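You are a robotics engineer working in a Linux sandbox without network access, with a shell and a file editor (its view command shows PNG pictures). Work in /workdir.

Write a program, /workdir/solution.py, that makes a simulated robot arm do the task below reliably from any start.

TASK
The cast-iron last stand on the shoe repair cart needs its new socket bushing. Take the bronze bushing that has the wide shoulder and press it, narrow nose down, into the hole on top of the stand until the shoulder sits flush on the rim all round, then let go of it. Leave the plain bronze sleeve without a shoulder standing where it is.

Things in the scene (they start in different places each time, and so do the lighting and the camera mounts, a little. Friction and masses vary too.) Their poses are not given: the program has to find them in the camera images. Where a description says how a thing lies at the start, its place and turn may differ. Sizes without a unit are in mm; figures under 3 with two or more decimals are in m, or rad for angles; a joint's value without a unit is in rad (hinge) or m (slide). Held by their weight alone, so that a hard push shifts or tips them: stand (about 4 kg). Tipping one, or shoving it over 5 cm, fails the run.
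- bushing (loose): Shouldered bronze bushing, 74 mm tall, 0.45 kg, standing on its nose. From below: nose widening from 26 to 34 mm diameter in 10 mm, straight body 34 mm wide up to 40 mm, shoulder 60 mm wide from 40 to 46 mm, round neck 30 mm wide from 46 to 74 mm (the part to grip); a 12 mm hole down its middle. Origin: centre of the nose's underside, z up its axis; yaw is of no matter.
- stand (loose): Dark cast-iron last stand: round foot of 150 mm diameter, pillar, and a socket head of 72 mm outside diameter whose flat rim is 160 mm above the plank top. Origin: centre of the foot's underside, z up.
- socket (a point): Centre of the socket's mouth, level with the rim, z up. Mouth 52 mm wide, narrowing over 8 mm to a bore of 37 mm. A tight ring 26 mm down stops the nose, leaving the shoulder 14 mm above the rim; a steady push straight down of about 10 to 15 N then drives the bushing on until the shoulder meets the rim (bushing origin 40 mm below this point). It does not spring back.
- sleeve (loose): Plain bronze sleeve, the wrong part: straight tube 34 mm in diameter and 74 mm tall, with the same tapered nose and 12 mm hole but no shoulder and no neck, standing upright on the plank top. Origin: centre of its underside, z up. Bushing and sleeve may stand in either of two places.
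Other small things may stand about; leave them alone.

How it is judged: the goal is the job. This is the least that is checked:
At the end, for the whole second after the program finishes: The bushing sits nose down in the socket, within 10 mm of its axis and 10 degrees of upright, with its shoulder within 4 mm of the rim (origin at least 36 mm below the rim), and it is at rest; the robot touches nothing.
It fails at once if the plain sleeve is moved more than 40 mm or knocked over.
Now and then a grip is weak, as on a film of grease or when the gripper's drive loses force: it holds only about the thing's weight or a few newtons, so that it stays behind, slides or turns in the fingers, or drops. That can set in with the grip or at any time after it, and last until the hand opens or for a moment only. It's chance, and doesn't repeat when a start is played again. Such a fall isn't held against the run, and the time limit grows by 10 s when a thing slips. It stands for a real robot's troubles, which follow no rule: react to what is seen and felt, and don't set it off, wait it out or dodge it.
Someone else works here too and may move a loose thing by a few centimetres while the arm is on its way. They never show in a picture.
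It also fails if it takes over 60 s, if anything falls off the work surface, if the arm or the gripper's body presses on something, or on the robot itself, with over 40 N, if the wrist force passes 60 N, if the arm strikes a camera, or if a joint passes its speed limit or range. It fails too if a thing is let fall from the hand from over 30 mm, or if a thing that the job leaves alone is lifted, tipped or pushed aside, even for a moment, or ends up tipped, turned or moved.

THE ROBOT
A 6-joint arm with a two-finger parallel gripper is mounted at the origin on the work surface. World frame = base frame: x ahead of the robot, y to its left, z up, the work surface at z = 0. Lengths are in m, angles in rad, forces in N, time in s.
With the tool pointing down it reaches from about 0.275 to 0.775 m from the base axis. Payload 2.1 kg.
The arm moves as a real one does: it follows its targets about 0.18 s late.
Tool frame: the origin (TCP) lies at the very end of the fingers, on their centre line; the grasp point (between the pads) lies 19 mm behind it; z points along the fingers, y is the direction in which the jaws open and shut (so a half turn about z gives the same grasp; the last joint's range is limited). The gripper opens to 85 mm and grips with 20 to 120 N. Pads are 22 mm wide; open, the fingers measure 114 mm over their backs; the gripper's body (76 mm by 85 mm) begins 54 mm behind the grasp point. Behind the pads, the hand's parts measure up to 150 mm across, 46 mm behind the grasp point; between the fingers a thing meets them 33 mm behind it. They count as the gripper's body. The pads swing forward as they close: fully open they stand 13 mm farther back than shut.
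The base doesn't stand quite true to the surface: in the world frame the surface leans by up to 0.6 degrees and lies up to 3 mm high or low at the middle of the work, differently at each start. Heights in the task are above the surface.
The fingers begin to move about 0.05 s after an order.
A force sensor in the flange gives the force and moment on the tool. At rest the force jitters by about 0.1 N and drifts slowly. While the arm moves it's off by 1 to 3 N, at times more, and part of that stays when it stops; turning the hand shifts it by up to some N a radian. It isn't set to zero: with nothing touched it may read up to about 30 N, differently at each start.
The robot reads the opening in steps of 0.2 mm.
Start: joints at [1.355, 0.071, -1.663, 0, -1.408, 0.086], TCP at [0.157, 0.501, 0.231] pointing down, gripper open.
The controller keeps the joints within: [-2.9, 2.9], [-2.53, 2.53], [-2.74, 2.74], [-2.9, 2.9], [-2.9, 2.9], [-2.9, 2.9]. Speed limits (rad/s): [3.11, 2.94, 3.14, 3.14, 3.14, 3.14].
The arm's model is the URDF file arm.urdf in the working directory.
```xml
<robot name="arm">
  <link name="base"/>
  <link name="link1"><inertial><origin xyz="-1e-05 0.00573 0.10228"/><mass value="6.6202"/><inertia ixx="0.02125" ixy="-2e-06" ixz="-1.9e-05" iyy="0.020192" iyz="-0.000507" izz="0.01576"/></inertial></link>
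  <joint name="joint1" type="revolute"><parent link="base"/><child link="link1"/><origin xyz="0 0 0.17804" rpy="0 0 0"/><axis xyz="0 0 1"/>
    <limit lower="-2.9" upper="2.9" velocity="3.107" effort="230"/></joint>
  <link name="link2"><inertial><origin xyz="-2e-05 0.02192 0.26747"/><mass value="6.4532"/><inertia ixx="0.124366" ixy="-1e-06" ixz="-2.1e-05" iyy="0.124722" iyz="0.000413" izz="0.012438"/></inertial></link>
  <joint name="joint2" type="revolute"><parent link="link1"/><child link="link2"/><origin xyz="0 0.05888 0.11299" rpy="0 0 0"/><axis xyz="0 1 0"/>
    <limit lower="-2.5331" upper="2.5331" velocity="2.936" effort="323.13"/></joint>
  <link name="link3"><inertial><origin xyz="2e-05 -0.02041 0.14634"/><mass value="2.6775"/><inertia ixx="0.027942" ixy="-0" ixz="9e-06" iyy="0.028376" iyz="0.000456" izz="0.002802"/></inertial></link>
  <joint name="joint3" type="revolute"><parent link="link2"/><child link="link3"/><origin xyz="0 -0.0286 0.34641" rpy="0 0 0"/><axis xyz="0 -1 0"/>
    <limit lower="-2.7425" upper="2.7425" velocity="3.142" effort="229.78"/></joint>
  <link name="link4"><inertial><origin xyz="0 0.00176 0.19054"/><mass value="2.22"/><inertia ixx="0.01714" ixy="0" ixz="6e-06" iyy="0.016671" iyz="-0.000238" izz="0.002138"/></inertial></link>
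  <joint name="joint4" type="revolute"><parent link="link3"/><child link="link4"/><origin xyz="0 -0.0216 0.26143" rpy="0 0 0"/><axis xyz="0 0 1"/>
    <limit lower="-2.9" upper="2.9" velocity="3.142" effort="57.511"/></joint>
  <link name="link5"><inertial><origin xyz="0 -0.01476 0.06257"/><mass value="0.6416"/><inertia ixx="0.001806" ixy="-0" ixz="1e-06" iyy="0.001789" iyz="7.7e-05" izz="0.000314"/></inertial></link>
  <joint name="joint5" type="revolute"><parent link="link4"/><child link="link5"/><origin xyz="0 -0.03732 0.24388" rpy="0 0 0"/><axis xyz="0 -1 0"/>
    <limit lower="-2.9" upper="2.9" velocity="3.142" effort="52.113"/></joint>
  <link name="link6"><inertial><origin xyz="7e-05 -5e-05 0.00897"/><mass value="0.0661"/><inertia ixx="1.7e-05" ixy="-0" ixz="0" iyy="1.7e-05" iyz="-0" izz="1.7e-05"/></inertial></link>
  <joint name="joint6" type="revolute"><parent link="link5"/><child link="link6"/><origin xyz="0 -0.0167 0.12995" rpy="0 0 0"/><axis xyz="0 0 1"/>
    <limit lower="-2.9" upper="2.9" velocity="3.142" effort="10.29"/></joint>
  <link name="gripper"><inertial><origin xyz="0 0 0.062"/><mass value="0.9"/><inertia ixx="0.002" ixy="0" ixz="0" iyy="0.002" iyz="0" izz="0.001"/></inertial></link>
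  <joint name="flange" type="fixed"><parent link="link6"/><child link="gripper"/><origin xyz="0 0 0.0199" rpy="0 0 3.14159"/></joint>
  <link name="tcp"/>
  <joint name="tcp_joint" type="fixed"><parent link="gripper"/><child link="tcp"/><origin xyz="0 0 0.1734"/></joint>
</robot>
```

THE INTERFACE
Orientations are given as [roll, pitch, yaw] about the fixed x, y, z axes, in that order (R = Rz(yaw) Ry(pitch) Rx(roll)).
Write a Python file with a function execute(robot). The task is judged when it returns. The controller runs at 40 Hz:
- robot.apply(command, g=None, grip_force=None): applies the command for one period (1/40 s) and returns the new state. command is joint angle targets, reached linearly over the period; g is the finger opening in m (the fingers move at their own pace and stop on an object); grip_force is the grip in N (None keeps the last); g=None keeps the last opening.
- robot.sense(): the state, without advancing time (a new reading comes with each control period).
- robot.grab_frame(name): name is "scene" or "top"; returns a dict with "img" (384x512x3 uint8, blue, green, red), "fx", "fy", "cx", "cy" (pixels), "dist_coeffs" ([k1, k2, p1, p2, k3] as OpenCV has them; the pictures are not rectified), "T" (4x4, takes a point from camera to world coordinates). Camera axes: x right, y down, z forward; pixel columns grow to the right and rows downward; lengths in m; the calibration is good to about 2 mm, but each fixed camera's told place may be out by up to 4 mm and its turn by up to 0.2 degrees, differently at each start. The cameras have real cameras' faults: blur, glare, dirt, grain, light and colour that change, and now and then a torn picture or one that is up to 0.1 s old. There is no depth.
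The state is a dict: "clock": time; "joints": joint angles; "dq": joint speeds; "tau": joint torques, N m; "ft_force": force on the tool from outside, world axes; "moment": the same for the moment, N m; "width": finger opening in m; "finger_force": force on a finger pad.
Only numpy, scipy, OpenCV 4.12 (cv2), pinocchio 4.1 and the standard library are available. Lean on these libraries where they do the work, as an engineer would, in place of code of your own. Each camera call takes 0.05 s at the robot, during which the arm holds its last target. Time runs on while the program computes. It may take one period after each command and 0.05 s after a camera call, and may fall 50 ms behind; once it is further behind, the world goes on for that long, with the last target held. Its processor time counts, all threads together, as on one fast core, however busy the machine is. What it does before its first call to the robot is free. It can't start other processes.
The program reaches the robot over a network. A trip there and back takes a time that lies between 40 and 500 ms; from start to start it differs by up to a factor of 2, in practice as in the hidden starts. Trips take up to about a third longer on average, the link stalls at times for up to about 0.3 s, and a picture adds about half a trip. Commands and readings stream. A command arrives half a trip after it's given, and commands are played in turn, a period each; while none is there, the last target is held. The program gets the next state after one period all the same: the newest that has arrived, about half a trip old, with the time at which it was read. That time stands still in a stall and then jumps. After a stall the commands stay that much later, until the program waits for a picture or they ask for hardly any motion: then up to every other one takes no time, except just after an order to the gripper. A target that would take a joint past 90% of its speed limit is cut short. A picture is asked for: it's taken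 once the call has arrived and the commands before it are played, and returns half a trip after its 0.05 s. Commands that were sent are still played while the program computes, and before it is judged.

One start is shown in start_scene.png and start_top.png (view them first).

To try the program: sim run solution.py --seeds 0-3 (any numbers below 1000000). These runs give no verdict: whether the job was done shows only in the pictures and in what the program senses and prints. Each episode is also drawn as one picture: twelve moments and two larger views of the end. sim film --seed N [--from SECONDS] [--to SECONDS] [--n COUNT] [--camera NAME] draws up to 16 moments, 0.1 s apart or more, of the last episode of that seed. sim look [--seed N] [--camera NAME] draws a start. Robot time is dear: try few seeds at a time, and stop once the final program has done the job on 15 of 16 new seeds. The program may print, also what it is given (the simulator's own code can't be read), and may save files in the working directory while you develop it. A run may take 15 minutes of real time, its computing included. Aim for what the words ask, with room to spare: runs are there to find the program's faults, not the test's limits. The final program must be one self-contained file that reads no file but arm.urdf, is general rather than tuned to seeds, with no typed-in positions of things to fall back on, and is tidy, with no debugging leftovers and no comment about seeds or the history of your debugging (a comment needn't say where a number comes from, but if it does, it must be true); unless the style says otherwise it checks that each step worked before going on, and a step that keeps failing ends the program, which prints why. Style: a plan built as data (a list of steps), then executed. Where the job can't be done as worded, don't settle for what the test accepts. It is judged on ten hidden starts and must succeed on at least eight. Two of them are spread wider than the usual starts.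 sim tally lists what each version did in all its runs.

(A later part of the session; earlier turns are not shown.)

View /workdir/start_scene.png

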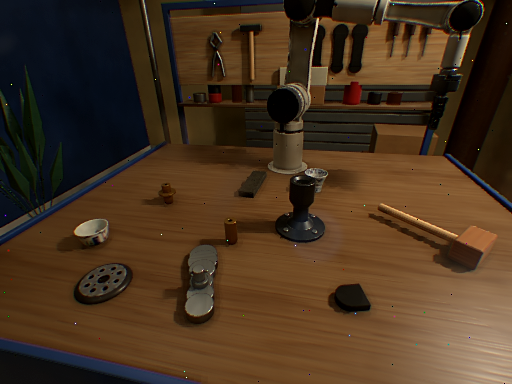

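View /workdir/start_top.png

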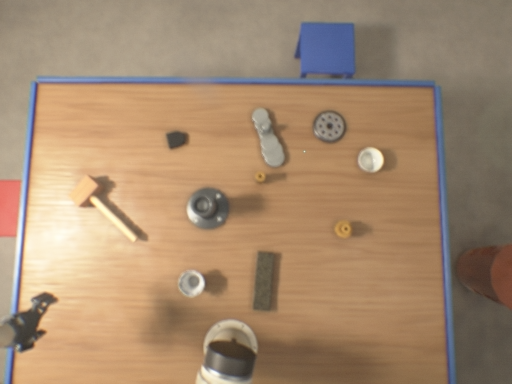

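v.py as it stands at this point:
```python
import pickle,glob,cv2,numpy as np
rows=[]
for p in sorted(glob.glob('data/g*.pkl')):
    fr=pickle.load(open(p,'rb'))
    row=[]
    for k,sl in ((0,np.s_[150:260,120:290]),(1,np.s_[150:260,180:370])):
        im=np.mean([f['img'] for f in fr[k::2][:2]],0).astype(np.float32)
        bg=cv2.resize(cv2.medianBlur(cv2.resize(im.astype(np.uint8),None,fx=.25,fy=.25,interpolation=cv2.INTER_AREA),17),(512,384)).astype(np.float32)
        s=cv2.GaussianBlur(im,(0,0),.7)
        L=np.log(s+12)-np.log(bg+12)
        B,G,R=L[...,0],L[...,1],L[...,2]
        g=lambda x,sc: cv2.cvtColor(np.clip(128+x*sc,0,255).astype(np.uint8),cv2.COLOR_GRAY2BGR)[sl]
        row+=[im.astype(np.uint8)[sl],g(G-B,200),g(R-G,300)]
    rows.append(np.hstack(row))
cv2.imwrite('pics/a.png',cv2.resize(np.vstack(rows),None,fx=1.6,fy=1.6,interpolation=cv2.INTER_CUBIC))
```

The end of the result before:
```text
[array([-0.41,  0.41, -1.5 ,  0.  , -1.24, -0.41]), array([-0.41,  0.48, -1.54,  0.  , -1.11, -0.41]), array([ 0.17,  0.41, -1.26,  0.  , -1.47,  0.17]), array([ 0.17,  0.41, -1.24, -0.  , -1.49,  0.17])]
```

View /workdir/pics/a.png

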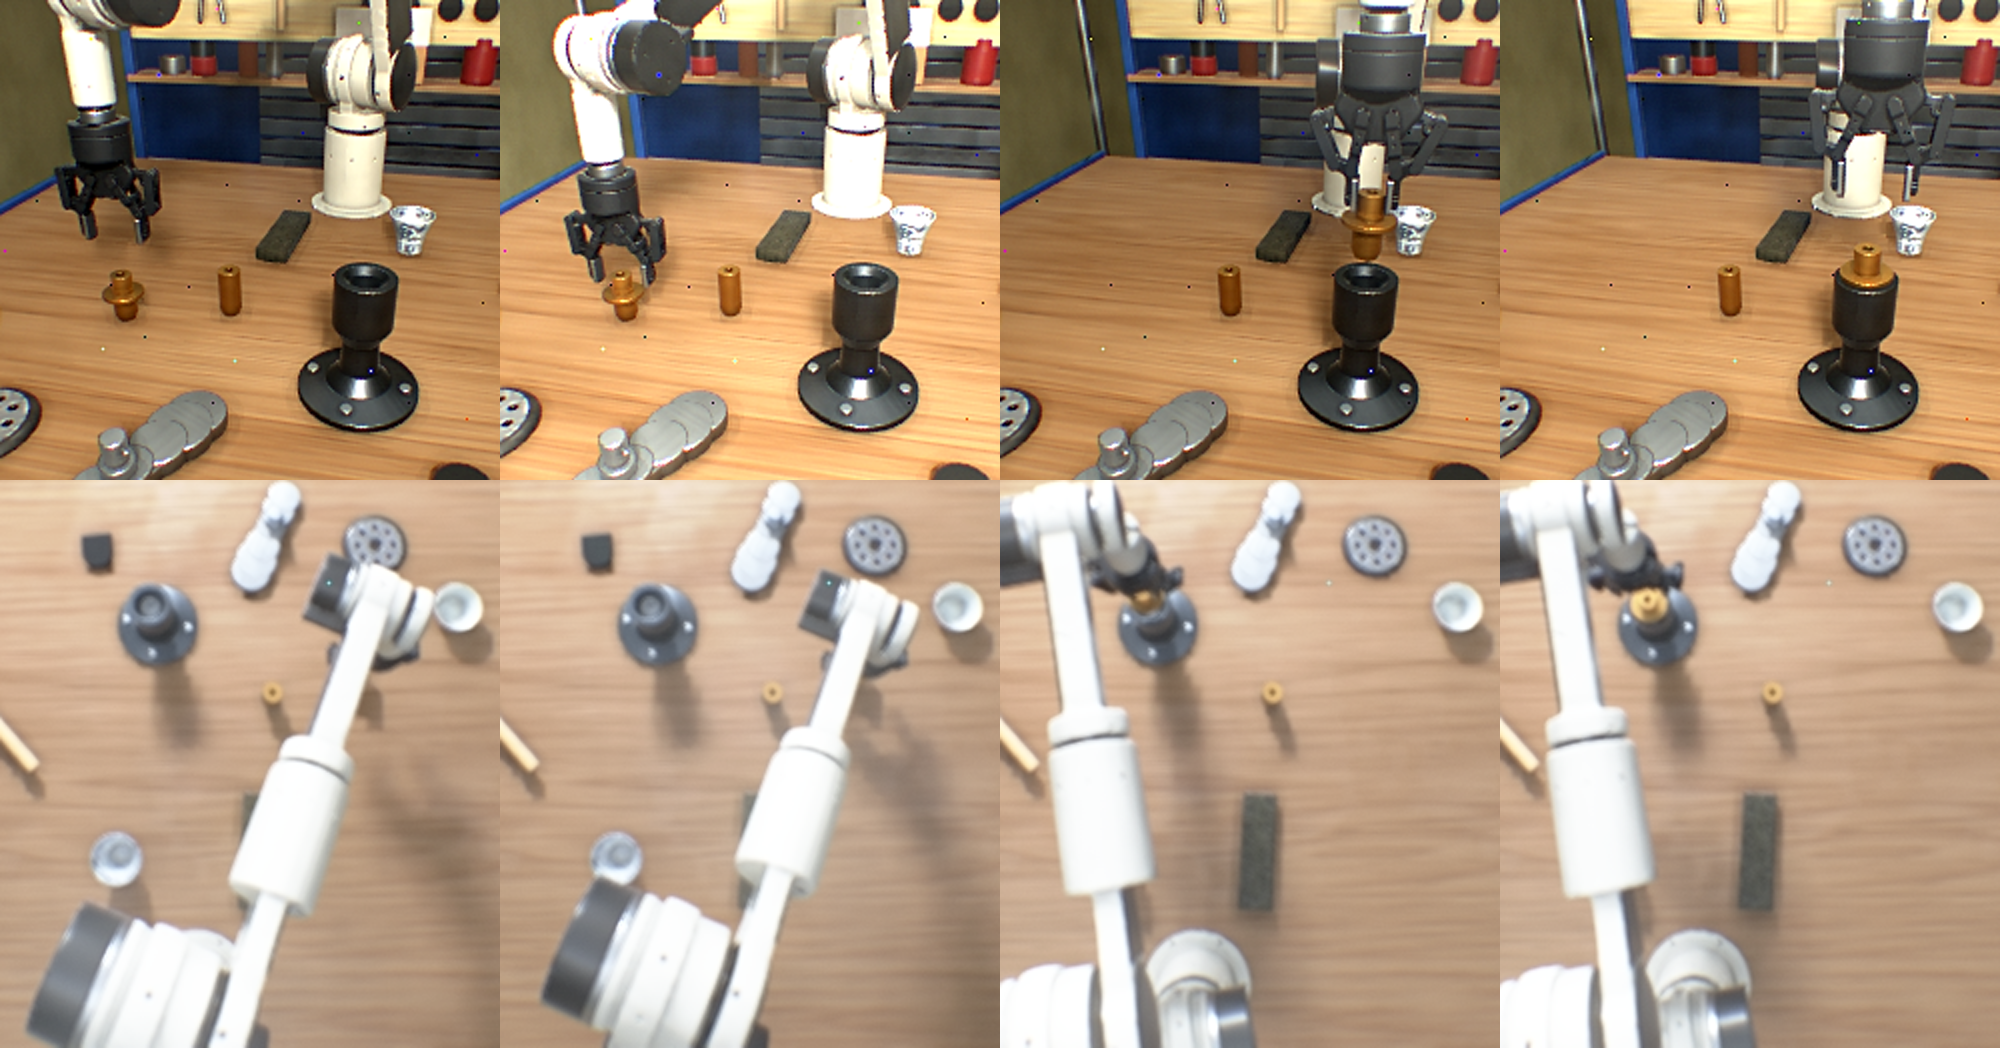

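```bash
cd /workdir; cat > solution.py <<'E'
"""Press the shouldered bronze bushing into the socket of the last stand.

The parts are found by matching their silhouettes in both cameras; the press is
guided by the force sensor. The job is the list of steps in PLAN, at the end.
"""
from collections import Counter, namedtuple

import cv2
import numpy as np
import pinocchio as pin

cv2.setNumThreads(1)

DT = 1 / 40
UP = np.array([0.0, 0.0, 1.0])

# Bodies of revolution: convex pieces, each a list of (height, radius) in mm.
# A thing's position is the point of its axis `middle` metres above its underside.
Shape = namedtuple("Shape", "colour middle pieces")
BUSHING = Shape("bronze", 0.043, [[(0, 13), (10, 17), (40, 17)], [(40, 30), (46, 30)], [(46, 15), (74, 15)]])
SLEEVE = Shape("bronze", 0.043, [[(0, 13), (10, 17), (74, 17)]])
STAND = Shape("iron", 0.050, [[(0, 75), (8, 75)], [(8, 21), (77, 21)], [(77, 21), (102, 36), (160, 36)]])
RIM_HEIGHT = 0.160
RING_DEPTH = 0.026
SEAT_DEPTH = 0.040
# A fallen bushing rests on its shoulder and one end: (elevation of its axis, height of its middle).
LYING = [(np.radians(23), 0.029), (np.radians(-28), 0.028)]

OPENING = 0.070
NECK_WIDTHS = (0.024, 0.0315)  # finger openings that mean the neck is held
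GRIP_FORCE = 70.0
MIN_WEIGHT = 2.0               # N felt when the bushing hangs in the hand
SEAT_FORCE = 28.0              # N, well above what the tight ring takes
FORCE_CAP = 38.0               # N that the press may build up before it gets word of it
TRAVEL_HEIGHT = 0.26
JOINT_SPEED = 1.8
JOINT_RANGE = np.array([2.7, 2.0, 2.45, 2.75, 2.05, 2.75])  # also keeps the arm off itself
JOINT_STIFFNESS = np.array([6000.0, 6000.0, 4500.0, 1000.0, 1000.0, 300.0])  # N m / rad


class Trouble(Exception):
    """A step did not work."""


class Lost(Trouble):
    """The bushing has left the hand."""


def unit(v):
    return v / np.linalg.norm(v)


def direction(azimuth, elevation=0.0):
    return np.array([np.cos(azimuth) * np.cos(elevation), np.sin(azimuth) * np.cos(elevation), np.sin(elevation)])


def square_to(axis):
    """Two unit vectors at right angles to the axis and to each other."""
    u = unit(np.cross(axis, [1.0, 0, 0] if abs(axis[0]) < 0.8 else [0, 1.0, 0]))
    return u, np.cross(axis, u)


def apart(a, b):
    """Horizontal distance."""
    return float(np.linalg.norm((a - b)[:2]))


def shifted(pose, offset):
    return pin.SE3(pose.rotation, pose.translation + offset)


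class Thing(namedtuple("Thing", "shape pos axis score", defaults=(UP, 0.0))):
    """A shape at a pose, with how well it matched the pictures."""

    def at(self, height):
        return self.pos + (height - self.shape.middle) * self.axis

    def solids(self):
        u, v = square_to(self.axis)
        angles = np.linspace(0, 2 * np.pi, 24, endpoint=False)[:, None]
        circle = np.cos(angles) * u + np.sin(angles) * v
        return [np.vstack([self.at(z / 1000) + r / 1000 * circle for z, r in piece]) for piece in self.shape.pieces]

    def moved_by(self, motion):
        return self._replace(pos=motion.act(self.pos), axis=motion.rotation @ self.axis)


# ---------------------------------------------------------------- kinematics

MODEL = pin.buildModelFromUrdf("arm.urdf")
DATA = MODEL.createData()
TCP = MODEL.getFrameId("tcp")


def tool_pose(q):
    pin.framesForwardKinematics(MODEL, DATA, q)
    return DATA.oMf[TCP].copy()


def solve(pose, q):
    """Joint angles near q that give the tool pose, or None."""
    for _ in range(40):
        error = pin.log6(tool_pose(q).actInv(pose)).vector
        if error @ error < 1e-11:
            return q if np.all(np.abs(q) < JOINT_RANGE) else None
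        jac = pin.computeFrameJacobian(MODEL, DATA, q, TCP)
        step = jac.T @ np.linalg.solve(jac @ jac.T + 1e-5 * np.eye(6), error)
        q = q + step * min(1.0, 0.5 / np.abs(step).max())
    return None


def solve_all(poses, q):
    """Joint angles for poses that are visited in turn, or None."""
    path = []
    for pose in poses:
        q = solve(pose, q)
        if q is None:
            return None
        path.append(q)
    return path


def give(q):
    """Vertical deflection of the tool per newton."""
    lever = pin.computeFrameJacobian(MODEL, DATA, q, TCP, pin.LOCAL_WORLD_ALIGNED)[2]
    return np.sum(lever ** 2 / JOINT_STIFFNESS)


def robot_balls(q, width):
    """Hand and arm as rows of (x, y, z, radius); the first six are the fingers."""
    pose = tool_pose(q)
    hand = [(s * (width / 2 + 0.007), back, 0.010) for s in (-1, 1) for back in (0.010, 0.024, 0.038)]
    hand += [(s * (width / 2 + 0.020), back, 0.021) for s in (-1, 1) for back in (0.062, 0.090)]
    hand += [(0, back, 0.044) for back in (0.100, 0.140, 0.180, 0.220, 0.260)]
    balls = [(*pose.act(np.array([0, side, -back])), r) for side, back, r in hand]
    shoulder, elbow, forearm, wrist = (DATA.oMi[i].translation for i in (2, 3, 4, 5))
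    balls.append((*wrist, 0.085))
    for a, b, r in ((shoulder, elbow, 0.085), (elbow, forearm, 0.065), (forearm, wrist, 0.055)):
        balls += [(*(a + t * (b - a)), r) for t in (0, 0.25, 0.5, 0.75)]
    return np.array(balls)


def clearance(balls, posts):
    """Least gap between balls and upright posts, given as rows of (x, y, radius, height)."""
    across = np.linalg.norm(balls[:, None, :2] - posts[:, :2], axis=2) - posts[:, 2]
    above = balls[:, 2:3] - posts[:, 3]
    return np.min(np.hypot(across.clip(0), above.clip(0)) - balls[:, 3:])


class Arm:
    """Streams motions to the robot. A `watch` is called with each new state and may raise."""

    def __init__(self, robot):
        self.robot = robot
        self.state = robot.sense()
        self.q = np.array(self.state["joints"])

    @property
    def target(self):
        return tool_pose(self.q)

    @property
    def pose(self):
        return tool_pose(np.array(self.state["joints"]))

    def send(self, q, watch=None, **gripper):
        self.q = q
        self.state = self.robot.apply(q, **gripper)
        if watch:
            watch(self.state)

    def follow(self, path, seconds, watch=None):
        """Run through evenly spaced joint waypoints with a minimum-jerk timing."""
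        path = np.array([self.q, *path])
        knots = np.linspace(0, 1, len(path))
        steepest = np.abs(np.diff(path, axis=0)).max() / knots[1]
        periods = int(np.ceil(max(seconds, 1.875 * steepest / JOINT_SPEED) / DT))
        for t in np.linspace(0, 1, periods + 1)[1:]:
            s = t ** 3 * (10 - 15 * t + 6 * t * t)
            self.send(np.array([np.interp(s, knots, joint) for joint in path.T]), watch)

    def line(self, goal, seconds, watch=None):
        start = self.target
        turn = pin.log3(goal.rotation @ start.rotation.T)
        poses = [pin.SE3(pin.exp3(t * turn) @ start.rotation, (1 - t) * start.translation + t * goal.translation)
                 for t in np.linspace(0, 1, 17)[1:]]
        path = solve_all(poses, self.q)
        if path is None:
            raise Trouble("the move is out of the arm's reach")
        self.follow(path, seconds, watch)

    def wait_until(self, done, seconds, watch=None):
        for _ in range(round(seconds / DT)):
            self.send(self.q, watch)
            if done(self.state):
                return True
        return False

    def settle(self, watch=None):
        self.wait_until(lambda s: np.abs(s["joints"] - self.q).max() < 0.002, 1.2, watch)

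    def force(self, watch=None):
        """The force reading, averaged over a moment at rest."""
        readings = []
        for _ in range(6):
            self.send(self.q, watch)
            readings.append(self.state["ft_force"])
        return np.mean(readings, axis=0)

    def open(self, width):
        self.send(self.q, g=width)
        if not self.wait_until(lambda s: s["width"] > width - 0.004, 2.5):
            raise Trouble("the hand does not open")

    def close(self):
        self.send(self.q, g=0.0, grip_force=GRIP_FORCE)
        self.wait_until(lambda s: s["finger_force"] > 0.9 * GRIP_FORCE or s["width"] < 0.01, 1.5)


# -------------------------------------------------------------------- vision

class View:
    """What one camera sees at one moment, as maps of how bronze and how iron each pixel looks."""

    def __init__(self, name, frames, correction, balls):
        frame = frames[-1]
        self.name = name
        self.lens = np.array([[frame["fx"], 0, frame["cx"]], [0, frame["fy"], frame["cy"]], [0, 0, 1]])
        self.distortion = np.asarray(frame["dist_coeffs"], float)
        self.rotation, self.eye = frame["T"][:3, :3], frame["T"][:3, 3] + correction
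        self.blur = 1.4 if name == "top" else 1.0

        b, g, r = cv2.split(np.log(cv2.GaussianBlur(self.merge(frames), (0, 0), 0.7) + 20))
        if name == "top":
            bronze, iron = g - b - 0.5 * (r - g), self.above_wood(b - r)
        else:
            bronze, iron = g - b, -np.exp(r / 2) / 8
        self.maps = {"bronze": self.above_wood(bronze).clip(0), "iron": iron}

        self.open = np.ones(b.shape, np.uint8)  # zero where the robot is in the picture
        depths = (balls[:, :3] - self.eye) @ self.rotation[:, 2]
        for centre, radius in zip(self.project(balls[:, :3]), frame["fx"] * balls[:, 3] / depths):
            if radius > 0 and np.abs(centre).max() < 2000:
                cv2.circle(self.open, tuple(int(c) for c in np.round(centre)), int(round(radius)), 0, -1)

    @staticmethod
    def merge(frames):
        """Mean of the frames; of three, the median at equal exposure, which outvotes a torn one."""
        images = [f["img"].astype(np.float32) for f in frames]
        if len(images) != 3:
            return np.mean(images, axis=0)
        levels = np.float32([cv2.mean(image)[:3] for image in images]) + 1
        a, b, c = (image * (levels.mean(0) / level) for image, level in zip(images, levels))
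        return np.maximum(np.minimum(a, b), np.minimum(np.maximum(a, b), c))

    @staticmethod
    def above_wood(feature):
        """The feature less its median over a wide neighbourhood."""
        small = cv2.resize(feature, None, fx=0.25, fy=0.25, interpolation=cv2.INTER_AREA)
        level = cv2.medianBlur(np.uint8(np.clip(small * 100 + 128.5, 0, 255)), 27)
        return feature - cv2.resize(cv2.blur((np.float32(level) - 128) / 100, (5, 5)), feature.shape[::-1])

    def project(self, points):
        local = (np.reshape(points, (-1, 3)) - self.eye) @ self.rotation
        return cv2.projectPoints(local, np.zeros(3), np.zeros(3), self.lens, self.distortion)[0][:, 0]

    def rays(self, pixels):
        flat = cv2.undistortPoints(np.reshape(pixels, (-1, 1, 2)).astype(float), self.lens, self.distortion)[:, 0]
        rays = np.c_[flat, np.ones(len(flat))] @ self.rotation.T
        return rays / np.linalg.norm(rays, axis=1, keepdims=True)

    def on_plane(self, pixels, height):
        rays = self.rays(pixels)
        return self.eye + rays * (height - self.eye[2]) / rays[:, 2:]

    def spots(self, shape, sigma, count):
        """The strongest blobs of the shape's colour in front of the robot, as upright guesses."""
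        blobs = cv2.GaussianBlur(self.maps[shape.colour] * self.open, (0, 0), sigma)
        rows, cols = np.nonzero((blobs == cv2.dilate(blobs, np.ones((9, 9)))) & (blobs > 0.01))
        order = np.argsort(-blobs[rows, cols])
        if not len(order):
            return []
        points = self.on_plane(np.c_[cols, rows][order], shape.middle)
        return [Thing(shape, p) for p in points[within_reach(points)][:count]]

    def uncovered(self, things):
        """Mask of the pixels that show neither the robot nor one of the things."""
        mask = self.open.copy()
        for thing in things:
            for solid in thing.solids():
                cv2.fillConvexPoly(mask, cv2.convexHull(np.int32(np.round(self.project(solid)))), 0)
        return np.float32(cv2.erode(mask, np.ones((3, 3))))

    def match(self, thing, reach, mask):
        """Slide the thing's silhouette up to `reach` metres over the unmasked pixels.

        Returns the best correlation and the ray to the thing's middle there, or None if it is hidden.
        """
        outlines = [self.project(solid) for solid in thing.solids()]
        corner = np.floor(np.vstack(outlines).min(0)) - 6
        size = (np.ceil(np.vstack(outlines).max(0)) + 7 - corner).astype(int)
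        fine = np.zeros(4 * size[::-1], np.uint8)
        for outline in outlines:
            hull = cv2.convexHull(np.int32(np.round(((outline - corner) * 4 + 1.5) * 16)))
            cv2.fillConvexPoly(fine, hull, 255, cv2.LINE_8, 4)
        sharp = np.float32(cv2.resize(fine, tuple(size), interpolation=cv2.INTER_AREA)) / 255
        support = cv2.dilate(np.float32(sharp > 0.5), cv2.getStructuringElement(cv2.MORPH_ELLIPSE, (11, 11)))
        model = cv2.GaussianBlur(sharp, (0, 0), self.blur) * support

        slack = int(reach * self.lens[0, 0] / np.linalg.norm(thing.pos - self.eye)) + 2
        crop = np.c_[np.eye(2), slack - corner]
        seen, valid = (cv2.warpAffine(m, crop, tuple(size + 2 * slack), flags=cv2.INTER_NEAREST)
                       for m in (self.maps[thing.shape.colour], mask))
        seen = (seen - seen.mean()) * valid

        def total(image, kernel):
            return cv2.matchTemplate(image, kernel, cv2.TM_CCORR).astype(float)

        n, m, f = total(valid, support).clip(1), total(valid, model), total(seen, support)
        visible = m / model.sum()
        spread = (total(valid, model ** 2) - m * m / n) * (total(seen ** 2, support) - f * f / n)
        score = (total(seen, model) - m * f / n) / np.sqrt(spread.clip(1e-3))
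        inner = np.where(visible > 0.4, score, -1)[1:-1, 1:-1]
        row, col = np.add(np.unravel_index(inner.argmax(), inner.shape), 1)
        if visible[slack, slack] < 0.5:
            return None
        fraction = [np.clip((c - a) / max(2 * (2 * b - a - c), 1e-6), -0.5, 0.5)
                    for a, b, c in (score[row, col - 1:col + 2], score[row - 1:row + 2, col])]
        return score[row, col], self.rays(self.project(thing.pos) + (col - slack, row - slack) + fraction)[0]


RAY_ERROR = 0.003
GOOD_MATCH = 0.6
# How far a position may be from its guess, along x, y and z.
ON_TABLE = (1.0, 1.0, 0.002)
ANY_HEIGHT = (0.03, 0.03, 0.015)
ON_AXIS = (0.005, 0.005, 0.03)


def within_reach(points):
    radius = np.hypot(points[:, 0], points[:, 1])
    return (points[:, 0] > 0.05) & (radius > 0.2) & (radius < 0.9)


def locate(guess, views, masks, reach, doubt):
    """Match a guess in every view that shows it and intersect the rays. The score is 0 if none does."""
    weight, pull, scores = np.diag(np.power(doubt, -2.0)), np.zeros(3), []
    for view, mask in zip(views, masks):
        found = view.match(guess, reach, mask)
        if found:
            score, ray = found
            scores.append(score)
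            if score > 0.45:
                across = (np.eye(3) - np.outer(ray, ray)) / RAY_ERROR ** 2
                weight = weight + across
                pull += across @ (view.eye - guess.pos)
    score = np.mean(scores) - 0.1 * (len(views) - len(scores)) if scores else 0.0
    return guess._replace(pos=guess.pos + np.linalg.solve(weight, pull), score=score)


def best_fit(guesses, views, others, reach=0.015, doubt=ON_TABLE):
    """The guess that fits best, refined; the `others` are masked out of the pictures."""
    if not guesses:
        raise Trouble("nothing in the picture has the part's colour")
    masks = [view.uncovered(others) for view in views]
    fits = [locate(guess, views, masks, reach, doubt) for guess in guesses]
    return max(fits, key=lambda fit: fit.score)


def find_stand(views, guesses, others, reach):
    stand = best_fit(guesses, views, others, reach)
    stand = best_fit([Thing(STAND, np.r_[stand.pos[:2], guesses[0].pos[2]])], views, others)
    if stand.score < GOOD_MATCH:
        raise Trouble("the stand is not to be seen")
    return stand


def find_standing_parts(views, spots, stand):
    """The bushing and the sleeve, both upright on the table."""
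    fits = [[best_fit([spot._replace(shape=shape)], views, [stand]) for spot in spots] for shape in (BUSHING, SLEEVE)]
    pairs = [(b, s) for b in fits[0] for s in fits[1] if apart(b.pos, s.pos) > 0.04]
    pairs.sort(key=lambda pair: -pair[0].score - pair[1].score)
    pairs = [(best_fit([on_table(b)], views, [stand, s]), best_fit([on_table(s)], views, [stand, b]))
             for b, s in pairs[:3]]
    pairs = [(b, s) for b, s in pairs if b.score > GOOD_MATCH]
    if not pairs:
        raise Trouble("bushing and sleeve are not both to be seen")
    return max(pairs, key=lambda pair: pair[0].score + pair[1].score)


def on_table(thing):
    return Thing(thing.shape, np.r_[thing.pos[:2], thing.shape.middle])


def in_socket(stand, depth):
    return Thing(BUSHING, stand.at(RIM_HEIGHT - depth + BUSHING.middle))


def find_loose_bushing(views, spots, stand, sleeve):
    """The bushing after it has been handled: in the socket, standing, lying or leaning on something."""
    fitted = best_fit([in_socket(stand, RING_DEPTH)], views, [sleeve], 0.02, ON_AXIS)
    if fitted.score > GOOD_MATCH and apart(fitted.pos, stand.pos) < 0.012:
        return fitted
    spots = [best_fit([s], views, [stand, sleeve], 0.02) for s in spots if apart(s.pos, sleeve.pos) > 0.025]
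    raise Trouble("the bushing is not to be seen")


def find_clutter(top, known):
    """Whatever else is not wood-coloured in the view from above, as posts."""
    grey = top.maps["iron"] * cv2.erode(top.uncovered(known), np.ones((9, 9)))
    rows, cols = np.nonzero(grey[::4, ::4] > 0.4 * np.percentile(grey, 99.5))
    points = top.on_plane(4 * np.c_[cols, rows], 0.03)
    return [(x, y, 0.008, 0.07) for x, y, _ in points[within_reach(points)]]


# ------------------------------------------------------------ grasp planning

Grasp = namedtuple("Grasp", "pose hover opening q_above")


def raised(pose, height=TRAVEL_HEIGHT):
    return shifted(pose, max(0.0, height - pose.translation[2]) * UP)


def hand_pose(point, fingers, jaws):
    return pin.SE3(np.column_stack([np.cross(jaws, fingers), jaws, fingers]), point)


def neck_grasps(bushing):
    """Ways to take the bushing by its neck, as (tool pose, approach length, cost)."""
    for yaw in np.radians(np.arange(0, 360, 15)):
        # Jaws that shut along y leave the neck in sight of the scene camera.
        yield hand_pose(bushing.at(0.052), -UP, direction(yaw)), 0.045, abs(np.cos(yaw))


def crowding(path, opening, posts):
    """A cost that grows as the robot nears a post or the table; infinite if it would touch."""
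    gap = 0.03
    for q in path:
        balls = robot_balls(q, opening)
        gap = min(gap, clearance(balls, posts), np.min(balls[6:, 2] - balls[6:, 3]))
    return 4 * (1 - gap / 0.03) ** 2 if gap > 0 else np.inf


def plan_grasp(bushing, posts, q):
    options = []
    for pose, length, cost in neck_grasps(bushing):
        hover = shifted(pose, -length * pose.rotation[:, 2])
        x, y, _ = pose.translation
        path = solve_all([raised(hover), hover, pose], np.array([np.arctan2(y, x), 0.3, -1.5, 0, -1.3, 0]))
        if path is not None:
            for opening, extra in ((OPENING, 0.0), (0.050, 0.7)):
                total = cost + extra + 0.2 * np.abs(path[0] - q)[3:].max() + crowding(path[1:], opening, posts)
                options.append((total, Grasp(pose, hover, opening, path[0])))
    total, grasp = min(options, key=lambda option: option[0], default=(np.inf, None))
    if np.isinf(total):
        raise Trouble("there is no free way to the bushing's neck")
    return grasp


def upright_pose(pose, held, nose):
    """The tool pose nearest to `pose` that holds the bushing upright with its nose at a point."""
    rotation = pin.Quaternion.FromTwoVectors(pose.rotation @ held.axis, UP).matrix() @ pose.rotation
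    return pin.SE3(rotation, nose - rotation @ held.at(0))


# ----------------------------------------------------------------- the steps

class Job:
    """What is known of the scene, and one method for each step of the plan."""

    def __init__(self, robot):
        self.arm = Arm(robot)
        self.home = self.arm.q.copy()
        self.corrections = {"scene": np.zeros(3), "top": np.zeros(3)}
        self.stand = self.sleeve = self.bushing = None
        self.clutter = []
        self.scene_steady = False  # the last two surveys agreed
        self.grasp = None
        self.held = None           # the bushing in the tool frame

    def look(self, name, count):
        frames = [self.arm.robot.grab_frame(name) for _ in range(count)]
        return View(name, frames, self.corrections[name], robot_balls(self.arm.q, self.arm.state["width"]))

    def posts(self):
        stand, sleeve = self.stand.pos[:2], self.sleeve.pos[:2]
        return np.array([(0, 0, 0.1, 0.15), (*stand, 0.036, RIM_HEIGHT), (*stand, 0.075, 0.008),
                         (*sleeve, 0.019, 0.076), *self.clutter])

    def depth(self, bushing):
        """How far the nose is below the rim."""
        return self.stand.at(RIM_HEIGHT)[2] - bushing.at(0)[2]

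    def outside_socket(self):
        return apart(self.bushing.pos, self.stand.pos) > 0.015 or self.depth(self.bushing) < 0.015

    def still_held(self, state):
        if state["width"] < NECK_WIDTHS[0] - 0.008:
            raise Lost("the bushing slipped out of the fingers")

    def reconcile_cameras(self, views):
        """Shift each camera so that its rays meet the parts where both together place them."""
        things = [self.stand, self.bushing, self.sleeve]
        for view in views:
            misses = []
            for thing in things:
                found = view.match(thing, 0.015, view.uncovered([t for t in things if t is not thing]))
                if found and found[0] > GOOD_MATCH:
                    offset, ray = thing.pos - view.eye, found[1]
                    misses.append(offset - ray * (ray @ offset))
            if misses:
                self.corrections[view.name] += np.mean(misses, axis=0)

    def confirm_scene(self):
        """Check with the scene camera that nothing was moved since the survey."""
        things = {"bushing": self.bushing, "sleeve": self.sleeve, "stand": self.stand}
        for frames in (1, 3):
            view, doubts = self.look("scene", frames), []
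            for name, thing in things.items():
                now = best_fit([thing], [view], [t for t in things.values() if t is not thing], 0.02)
                DBG("confirm", name, now.score, now.pos - thing.pos)
                if now.score == 0 and name != "bushing":
                    continue
                if now.score < GOOD_MATCH or apart(now.pos, thing.pos) > (0.008 if name == "bushing" else 0.012):
                    doubts.append(name)
            if not doubts or self.scene_steady:
                return
        raise Trouble(f"the {doubts[0]} is not seen where it was")

    def stand_clear(self):
        """Open the hand and take the arm out of the cameras' way."""
        arm = self.arm
        if np.allclose(arm.q, self.home):
            return
        arm.open(self.grasp.opening)
        if arm.target.translation[2] < TRAVEL_HEIGHT - 0.005:
            arm.line(shifted(arm.target, -0.03 * arm.target.rotation[:, 2]), 0.4)
            arm.line(raised(arm.target), 0.7)
        arm.follow([self.home], 1.0)
        arm.settle()

    def survey(self):
        views = [self.look("scene", 3), self.look("top", 3)]
        top, before = views[1], (self.stand, self.bushing, self.sleeve)
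        spots = top.spots(BUSHING, 3, 8)
        if self.bushing is None:
            self.stand = find_stand(views, top.spots(STAND, 10, 8), [], 0.04)
            self.bushing, self.sleeve = find_standing_parts(views, spots, self.stand)
            self.reconcile_cameras(views)
        else:
            self.stand = find_stand(views, [self.stand], [in_socket(self.stand, RING_DEPTH)], 0.08)
            nearby = [s._replace(shape=SLEEVE) for s in spots if apart(s.pos, self.sleeve.pos) < 0.08]
            self.sleeve = best_fit([self.sleeve, *nearby], views, [self.stand])
            self.bushing = find_loose_bushing(views, spots, self.stand, self.sleeve)
            after = (self.stand, self.bushing, self.sleeve)
            self.scene_steady = all(apart(a.pos, b.pos) < 0.006 for a, b in zip(before, after))
        self.clutter = find_clutter(top, [self.stand, self.bushing, self.sleeve])
        DBG("survey", *[(t.pos, t.axis, t.score) for t in (self.stand, self.bushing, self.sleeve)], self.corrections)

    def approach(self):
        arm = self.arm
        self.grasp = plan_grasp(self.bushing, self.posts(), arm.q)
        arm.send(arm.q, g=self.grasp.opening)
        arm.follow([self.grasp.q_above], 1.0)
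        arm.line(self.grasp.hover, 0.9)
        arm.settle()
        self.confirm_scene()

    def take(self):
        arm = self.arm
        self.empty = arm.force()

        def no_contact(state):
            if np.linalg.norm(state["ft_force"] - self.empty) > 12:
                raise Trouble("the fingers met something on the way to the neck")

        arm.line(self.grasp.pose, 0.9, no_contact)
        arm.settle(no_contact)
        arm.close()
        width, squeeze = arm.state["width"], arm.state["finger_force"]
        if not NECK_WIDTHS[0] < width < NECK_WIDTHS[1]:
            raise Trouble(f"the fingers shut to {width * 1000:.0f} mm, which is not the neck")
        if squeeze < GRIP_FORCE / 2:
            raise Trouble(f"the grip is only {squeeze:.0f} N")
        self.held = self.bushing.moved_by(self.grasp.pose.inverse())

    def lift(self):
        arm = self.arm
        arm.line(shifted(arm.target, 0.010 * UP), 0.4, self.still_held)
        arm.settle(self.still_held)
        weight = (self.empty - arm.force(self.still_held))[2]
        DBG("weight", weight)
        if weight < MIN_WEIGHT:
            raise Lost("the bushing stayed behind")
        arm.line(raised(arm.target), 1.0, self.still_held)

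    def carry(self):
        arm = self.arm
        arm.line(upright_pose(arm.target, self.held, self.stand.at(RIM_HEIGHT + 0.035)), 1.2, self.still_held)

    def aim(self):
        """Look at the stand and at how the bushing hangs in the hand, and line the two up."""
        arm = self.arm
        arm.settle(self.still_held)
        views = [self.look("scene", 3)]
        pose = arm.target
        self.stand = find_stand(views, [self.stand], [self.held.moved_by(pose)], 0.08)
        pads = pin.SE3(np.eye(3), np.array([0, 0, -0.010]))
        turns = [pose * pads * pin.SE3(pin.exp3(np.array([0, a, 0])), np.zeros(3)) * pads.inverse()
                 for a in np.radians(np.arange(-40, 41, 5))]
        seen = best_fit([self.held.moved_by(pose)], views, [], 0.025, ON_AXIS)
        turned = best_fit([self.held.moved_by(turn) for turn in turns], views, [], 0.025, ON_AXIS)
        DBG("aim", self.stand.pos, self.stand.score, seen.pos - self.held.moved_by(pose).pos, seen.score, turned.axis, turned.score)
        if turned.score > seen.score + 0.03:
            seen = turned
        if seen.score > GOOD_MATCH:
            self.held = seen.moved_by(pose.inverse())
        goal = upright_pose(pose, self.held, self.stand.at(RIM_HEIGHT + 0.008))
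        if apart(goal.translation, pose.translation) > 0.01:
            arm.line(raised(goal, pose.translation[2]), 0.7, self.still_held)
        arm.line(goal, 0.6, self.still_held)

    def press(self):
        """Push down, yielding sideways, until the bushing stands firm against the seating force."""
        arm = self.arm
        arm.settle(self.still_held)
        zero = arm.force(self.still_held) if self.outside_socket() else self.empty
        start, target = arm.target, arm.target
        firm = 0
        for _ in range(round(15 / DT)):
            force, pose = arm.state["ft_force"] - zero, arm.pose
            depth = self.depth(self.held.moved_by(pose))
            firm = firm + 1 if force[2] > SEAT_FORCE else 0
            if firm > 10:
                DBG("seated", depth, force, target.translation - start.translation)
                return
            if (depth < 0.006 and force[2] > 12) or pose.translation[2] < self.stand.at(RIM_HEIGHT - 0.01)[2]:
                break
            # The arm is a spring, so limiting how far the target leads it limits the force whatever the delay.
            room = FORCE_CAP * give(arm.q) - (pose.translation[2] - target.translation[2])
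            sink = np.clip(room, 0.001 * DT, (0.015 if force[2] < 5 else 0.008) * DT) if not firm else 0.0
            sideways = 0.0003 * DT * (force[:2] - np.clip(force[:2], -1.5, 1.5))
            target = shifted(target, np.r_[sideways, -sink])
            q = solve(target, arm.q)
            if q is None:
                break
            arm.send(q, self.still_held)
        arm.line(start, 1.0, self.still_held)
        raise Trouble("the bushing does not go down the socket")

    def release(self):
        arm = self.arm
        arm.line(pin.SE3(arm.target.rotation, arm.pose.translation), 0.3)
        arm.open(self.grasp.opening)
        arm.line(shifted(arm.target, 0.02 * UP - 0.06 * arm.target.rotation[:, 2]), 0.7)
        arm.settle()

    def inspect(self):
        views = [self.look("scene", 3)]
        self.stand = find_stand(views, [self.stand], [in_socket(self.stand, SEAT_DEPTH)], 0.03)
        seen = best_fit([in_socket(self.stand, SEAT_DEPTH)], views, [], 0.025, (0.002, 0.002, 0.03))
        gap = SEAT_DEPTH - self.depth(seen)
        DBG("inspect", gap, seen.score, seen.pos - self.stand.pos, self.stand.pos)
        if seen.score < GOOD_MATCH:
            raise Trouble("the bushing is not seen in the socket")
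        if gap > 0.005:
            raise Trouble(f"the shoulder stands {gap * 1000:.0f} mm above the rim")


# A step runs if `needed`; when it fails, the plan goes on from `fallback`, or from the top if the bushing is lost.
Step = namedtuple("Step", "name action fallback needed", defaults=(lambda job: True,))
PLAN = [
    Step("stand clear", Job.stand_clear, "stand clear"),
    Step("survey", Job.survey, "survey"),
    Step("approach", Job.approach, "stand clear"),
    Step("take", Job.take, "stand clear"),
    Step("lift", Job.lift, "lift", Job.outside_socket),
    Step("carry", Job.carry, "carry", Job.outside_socket),
    Step("aim", Job.aim, "aim", Job.outside_socket),
    Step("press", Job.press, "carry"),
    Step("release", Job.release, "release"),
    Step("inspect", Job.inspect, "stand clear"),
]
MAX_FAILURES = 4


def execute(robot):
    job, failures = Job(robot), Counter()
    names = [step.name for step in PLAN]
    index = 0
    while index < len(PLAN):
        step = PLAN[index]
        try:
            if step.needed(job):
                DBG("STEP", step.name)
                step.action(job)
            index += 1
        except Trouble as trouble:
            failures[step.name] += 1
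            print(f"{robot.sense()['clock']:.1f} s, {step.name}: {trouble}")
            if failures[step.name] == MAX_FAILURES:
                print(f"Stopped: '{step.name}' failed {MAX_FAILURES} times; {trouble}.")
                return
            index = 0 if isinstance(trouble, Lost) else names.index(step.fallback)
    print("The bushing is seated and released.")
E
python3 - <<'E'
s=open('solution.py').read()
a=s.index("    spots = [best_fit([s], views, [stand, sleeve], 0.02)"); b=s.index("def find_clutter")
s=s[:a]+'''    guesses = []
    for spot in [s for s in spots if apart(s.pos, sleeve.pos) > 0.025][:3]:
        guesses.append(spot)
        guesses += [Thing(BUSHING, np.r_[spot.pos[:2], height], direction(azimuth, elevation))
                    for elevation, height in LYING for azimuth in np.radians(np.arange(0, 360, 20))]
    resting = best_fit(guesses, views, [sleeve])
    if resting.score < GOOD_MATCH:
        raise Trouble("the bushing is not to be seen")
    return resting


'''+s[b:]
open('work.py','w').write(s)
E
cat > devtail.py <<'E'

import pickle as _pk, traceback as _tb, time as _tm
np.set_printoptions(precision=4,suppress=True,linewidth=220,legacy='1.25')
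_L={'st':[],'fr':[],'ev':[]}; _R=[None]; _tag=['']
def DBG(*a):
    t=_R[0].sense()['clock'] if _R[0] else 0
    _L['ev'].append((t,str(a)))
    if a[0]=='STEP': _tag[0]=a[1]
    else: print('%.1f'%t,*[round(x,4) if isinstance(x,float) else x for x in a])
class _P:
    def __init__(s,r): s.r=r; s.q=None
    def sense(s): return s.r.sense()
    def apply(s,q,**k):
        x=s.r.apply(q,**k); s.q=q; _L['st'].append((_tag[0],q,x)); return x
    def grab_frame(s,n):
        f=s.r.grab_frame(n); _L['fr'].append((_tag[0],n,f,s.r.sense())); return f
_ex=execute
def execute(robot):
    _R[0]=robot
    try: _ex(_P(robot))
    except Exception: print(_tb.format_exc())
    finally:
        fn='data/r%d_%d.pkl'%(int(_L['fr'][0][2]['T'][0,3]*1e7),len(_L['st'])); print(fn)
        _pk.dump(_L,open(fn,'wb'))
E
cat > mk.sh <<'E'
cat work.py devtail.py > dev.py; grep -v 'DBG(' work.py > solution.py
E
sh mk.sh
cat > off.py <<'E'
import dev,pickle,glob,time,numpy as np
class R:
    def __init__(s,fr): s.fr={n:[f for f in fr if f['name']==n] for n in('scene','top')}; s.i=0
    def sense(s): return dict(joints=np.array([1.355,0.071,-1.663,0,-1.408,0.086]),width=.085,clock=0)
    def grab_frame(s,n): s.i+=1; return s.fr[n][s.i%3]
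for fn in sorted(glob.glob('data/g*.pkl')):
    print(fn); j=dev.Job(R(pickle.load(open(fn,'rb')))); t=time.process_time(); j.survey(); t1=time.process_time()
    g=dev.plan_grasp(j.bushing,j.posts(),j.arm.q); print(t1-t,time.process_time()-t1,g.pose.rotation[:,1],g.opening,len(j.clutter))
    try: j.confirm_scene()
    except dev.Trouble as e: print(e)
E
python3 off.py | sed 's/array(\[0., 0., 1.\]),//g; s/array//g'
```

```text
data/g11486592.pkl
0.0 survey (([0.4799, 0.2131, 0.0511]),  0.9278668110331214) (([ 0.5426, -0.3881,  0.0435]),  0.8679572258781689) (([ 0.4576, -0.1559,  0.0448]),  0.9360128591534647) {'scene': ([ 0.0022, -0.0025, -0.002 ]), 'top': ([-0.0023,  0.0025, -0.0006])}
0.19917480800000004 0.029201071000000023 [-0. -1.  0.] 0.07 241
0.0 confirm bushing 0.7099 [ 0.0019  0.0022 -0.    ]
0.0 confirm sleeve 0.8627 [-0.0041  0.0004  0.    ]
0.0 confirm stand 0.8965 [-0.0001 -0.0014 -0.    ]
data/g11511817.pkl
0.0 survey (([0.5879, 0.09  , 0.0488]),  0.8537290125364604) (([ 0.4572, -0.188 ,  0.0421]),  0.9127298340224292) (([ 0.5791, -0.3491,  0.0429]),  0.8459252138624846) {'scene': ([-0.0003, -0.0016,  0.0019]), 'top': ([ 0.0003,  0.0017, -0.0003])}
0.18079623 0.03349432299999999 [-0. -1.  0.] 0.07 276
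0.0 confirm bushing 0.837 [ 0.0002 -0.0024  0.    ]
0.0 confirm sleeve 0.8299 [-0.0047  0.0014  0.    ]
0.0 confirm stand 0.8435 [ 0.0019 -0.0005 -0.    ]
data/g11579617.pkl
0.0 survey (([0.5626, 0.0316, 0.0521]),  0.8861188174726474) (([ 0.4896, -0.39  ,  0.0446]),  0.9075665010151104) (([ 0.5601, -0.15  ,  0.0447]),  0.8897926286475981) {'scene': ([ 0.0027, -0.0002, -0.0036]), 'top': ([-0.0028,  0.0001, -0.0005])}
0.18533638100000005 0.03137700199999993 [-0. -1.  0.] 0.07 271
0.0 confirm bushing 0.8041 [ 0.0016 -0.0001 -0.    ]
0.0 confirm sleeve 0.7655 [ 0.0036  0.0036 -0.    ]
0.0 confirm stand 0.8223 [-0.001  -0.0018  0.    ]
data/g11626931.pkl
0.0 survey (([0.5321, 0.0973, 0.0498]),  0.8978654598594401) (([ 0.5245, -0.1719,  0.0427]),  0.8897143082126555) (([ 0.5147, -0.3227,  0.0424]),  0.8957435979905761) {'scene': ([-0.0002, -0.0003,  0.001 ]), 'top': ([ 0.0002,  0.0003, -0.0002])}
0.1734520869999998 0.03168262200000016 [-0. -1.  0.] 0.07 285
0.0 confirm bushing 0.7846 [-0.0007 -0.0008  0.    ]
0.0 confirm sleeve 0.8011 [-0.0012  0.0015  0.    ]
0.0 confirm stand 0.8187 [-0.0001 -0.0015  0.    ]
data/g11634464.pkl
0.0 survey (([0.5606, 0.0801, 0.0501]),  0.9137347109327612) (([ 0.5044, -0.2852,  0.043 ]),  0.8911331115548743) (([ 0.4349, -0.3172,  0.043 ]),  0.8568934556954136) {'scene': ([-0.0013,  0.0028,  0.    ]), 'top': ([-0.    , -0.0003, -0.0001])}
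0.1683545339999999 0.029536382000000083 [-0. -1.  0.] 0.07 268
0.0 confirm bushing 0.8284 [ 0.0022 -0.0006 -0.    ]
0.0 confirm sleeve 0.0 [0. 0. 0.]
0.0 confirm stand 0.851 [-0.0018  0.0017  0.    ]
data/g11638382.pkl
0.0 survey (([0.638 , 0.064 , 0.0486]),  0.9141553116847805) (([ 0.5447, -0.288 ,  0.0422]),  0.9419874935503039) (([ 0.5017, -0.1409,  0.0425]),  0.9412440600410656) {'scene': ([-0.002 ,  0.0034,  0.0015]), 'top': ([ 0.002 , -0.0035,  0.0004])}
0.17599723700000003 0.025334270000000103 [-0. -1.  0.] 0.07 204
0.0 confirm bushing 0.8932 [-0.0009 -0.0005  0.    ]
0.0 confirm sleeve 0.9082 [-0.0022  0.0003  0.    ]
0.0 confirm stand 0.8398 [ 0.0026 -0.001  -0.    ]
data/g11645420.pkl
0.0 survey (([ 0.5379, -0.0123,  0.0499]),  0.8958808420904811) (([ 0.443 , -0.2106,  0.0421]),  0.9259232965282841) (([ 0.5192, -0.1898,  0.0436]),  0.9341280839043109) {'scene': ([ 0.0017, -0.0018, -0.0016]), 'top': ([-0.0005,  0.0017, -0.0002])}
0.17139605599999985 0.029012291000000134 [-0. -1.  0.] 0.07 255
0.0 confirm bushing 0.8829 [ 0.0056  0.001  -0.    ]
0.0 confirm sleeve 0.8627 [-0.0146 -0.0044  0.    ]
0.0 confirm stand 0.7897 [ 0.0042 -0.0007 -0.    ]
0.0 confirm bushing 0.8434 [ 0.0073  0.0011 -0.    ]
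0.0 confirm sleeve 0.9236 [-0.003   0.0007  0.    ]
0.0 confirm stand 0.8 [ 0.0045 -0.0006 -0.    ]
data/g11696438.pkl
0.0 survey (([0.6588, 0.0092, 0.0502]),  0.903661284621385) (([ 0.5092, -0.107 ,  0.0437]),  0.9130358772631284) (([ 0.447 , -0.3017,  0.0434]),  0.8988449816897053) {'scene': ([ 0.0011, -0.0013, -0.0006]), 'top': ([-0.0011,  0.0013, -0.0004])}
0.18000889899999972 0.027655870999999888 [-0. -1.  0.] 0.07 216
0.0 confirm bushing 0.8531 [-0.0027 -0.0017  0.    ]
0.0 confirm sleeve 0.8657 [-0.0026  0.0022  0.    ]
0.0 confirm stand 0.8501 [ 0.001  -0.0012 -0.    ]
data/g11717668.pkl
0.0 survey (([0.5296, 0.1762, 0.0491]),  0.9331192406343556) (([ 0.5881, -0.3826,  0.0418]),  0.9347640165633315) (([ 0.4738, -0.1825,  0.042 ]),  0.9208413485167741) {'scene': ([-0.0007, -0.0021,  0.0025]), 'top': ([ 0.0007,  0.002 , -0.0002])}
0.18295215099999984 0.028979760999999993 [-0. -1.  0.] 0.07 237
0.0 confirm bushing 0.8502 [ 0.0012  0.0007 -0.    ]
0.0 confirm sleeve 0.8458 [ 0.0006  0.0015 -0.    ]
0.0 confirm stand 0.8698 [-0.001  -0.0014  0.    ]
data/g11760050.pkl
0.0 survey (([0.6965, 0.1325, 0.0509]),  0.8993401482231258) (([ 0.4859, -0.3192,  0.0451]),  0.9320334150203196) (([ 0.5408, -0.2037,  0.0449]),  0.9280971045674812) {'scene': ([ 0.0018,  0.0015, -0.0035]), 'top': ([-0.0018, -0.0014, -0.0003])}
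0.19097145400000004 0.029189840999999994 [-0. -1.  0.] 0.07 242
0.0 confirm bushing 0.8785 [-0.0018 -0.0014  0.    ]
0.0 confirm sleeve 0.8712 [-0.0026  0.0005  0.    ]
0.0 confirm stand 0.839 [ 0.0031 -0.0006 -0.    ]
data/g11764089.pkl
0.0 survey (([0.599 , 0.1179, 0.0505]),  0.9226511583434205) (([ 0.4153, -0.2266,  0.042 ]),  0.9266800624831997) (([ 0.5138, -0.1455,  0.0425]),  0.9073848494911303) {'scene': ([ 0.0004, -0.0027,  0.0012]), 'top': ([-0.0004,  0.0027, -0.0004])}
0.18159860000000005 0.03432783300000031 [-0. -1.  0.] 0.07 315
0.0 confirm bushing 0.8611 [ 0.0034  0.0015 -0.    ]
0.0 confirm sleeve 0.8703 [ 0.0014  0.0026 -0.    ]
0.0 confirm stand 0.8755 [-0.0036 -0.0026  0.    ]
data/g11902299.pkl
0.0 survey (([0.422 , 0.1445, 0.0487]),  0.9301637630327322) (([ 0.4874, -0.257 ,  0.0418]),  0.9214807091766744) (([ 0.4318, -0.3464,  0.0412]),  0.9000626127082221) {'scene': ([-0.0007, -0.0019,  0.0032]), 'top': ([ 0.0009,  0.002 , -0.0004])}
0.17840891800000014 0.03462926399999988 [-0. -1.  0.] 0.07 315
0.0 confirm bushing 0.861 [-0.0003 -0.001   0.    ]
0.0 confirm sleeve 0.8558 [ 0.0016  0.0036 -0.    ]
0.0 confirm stand 0.8827 [ 0.0001 -0.0014 -0.    ]
```

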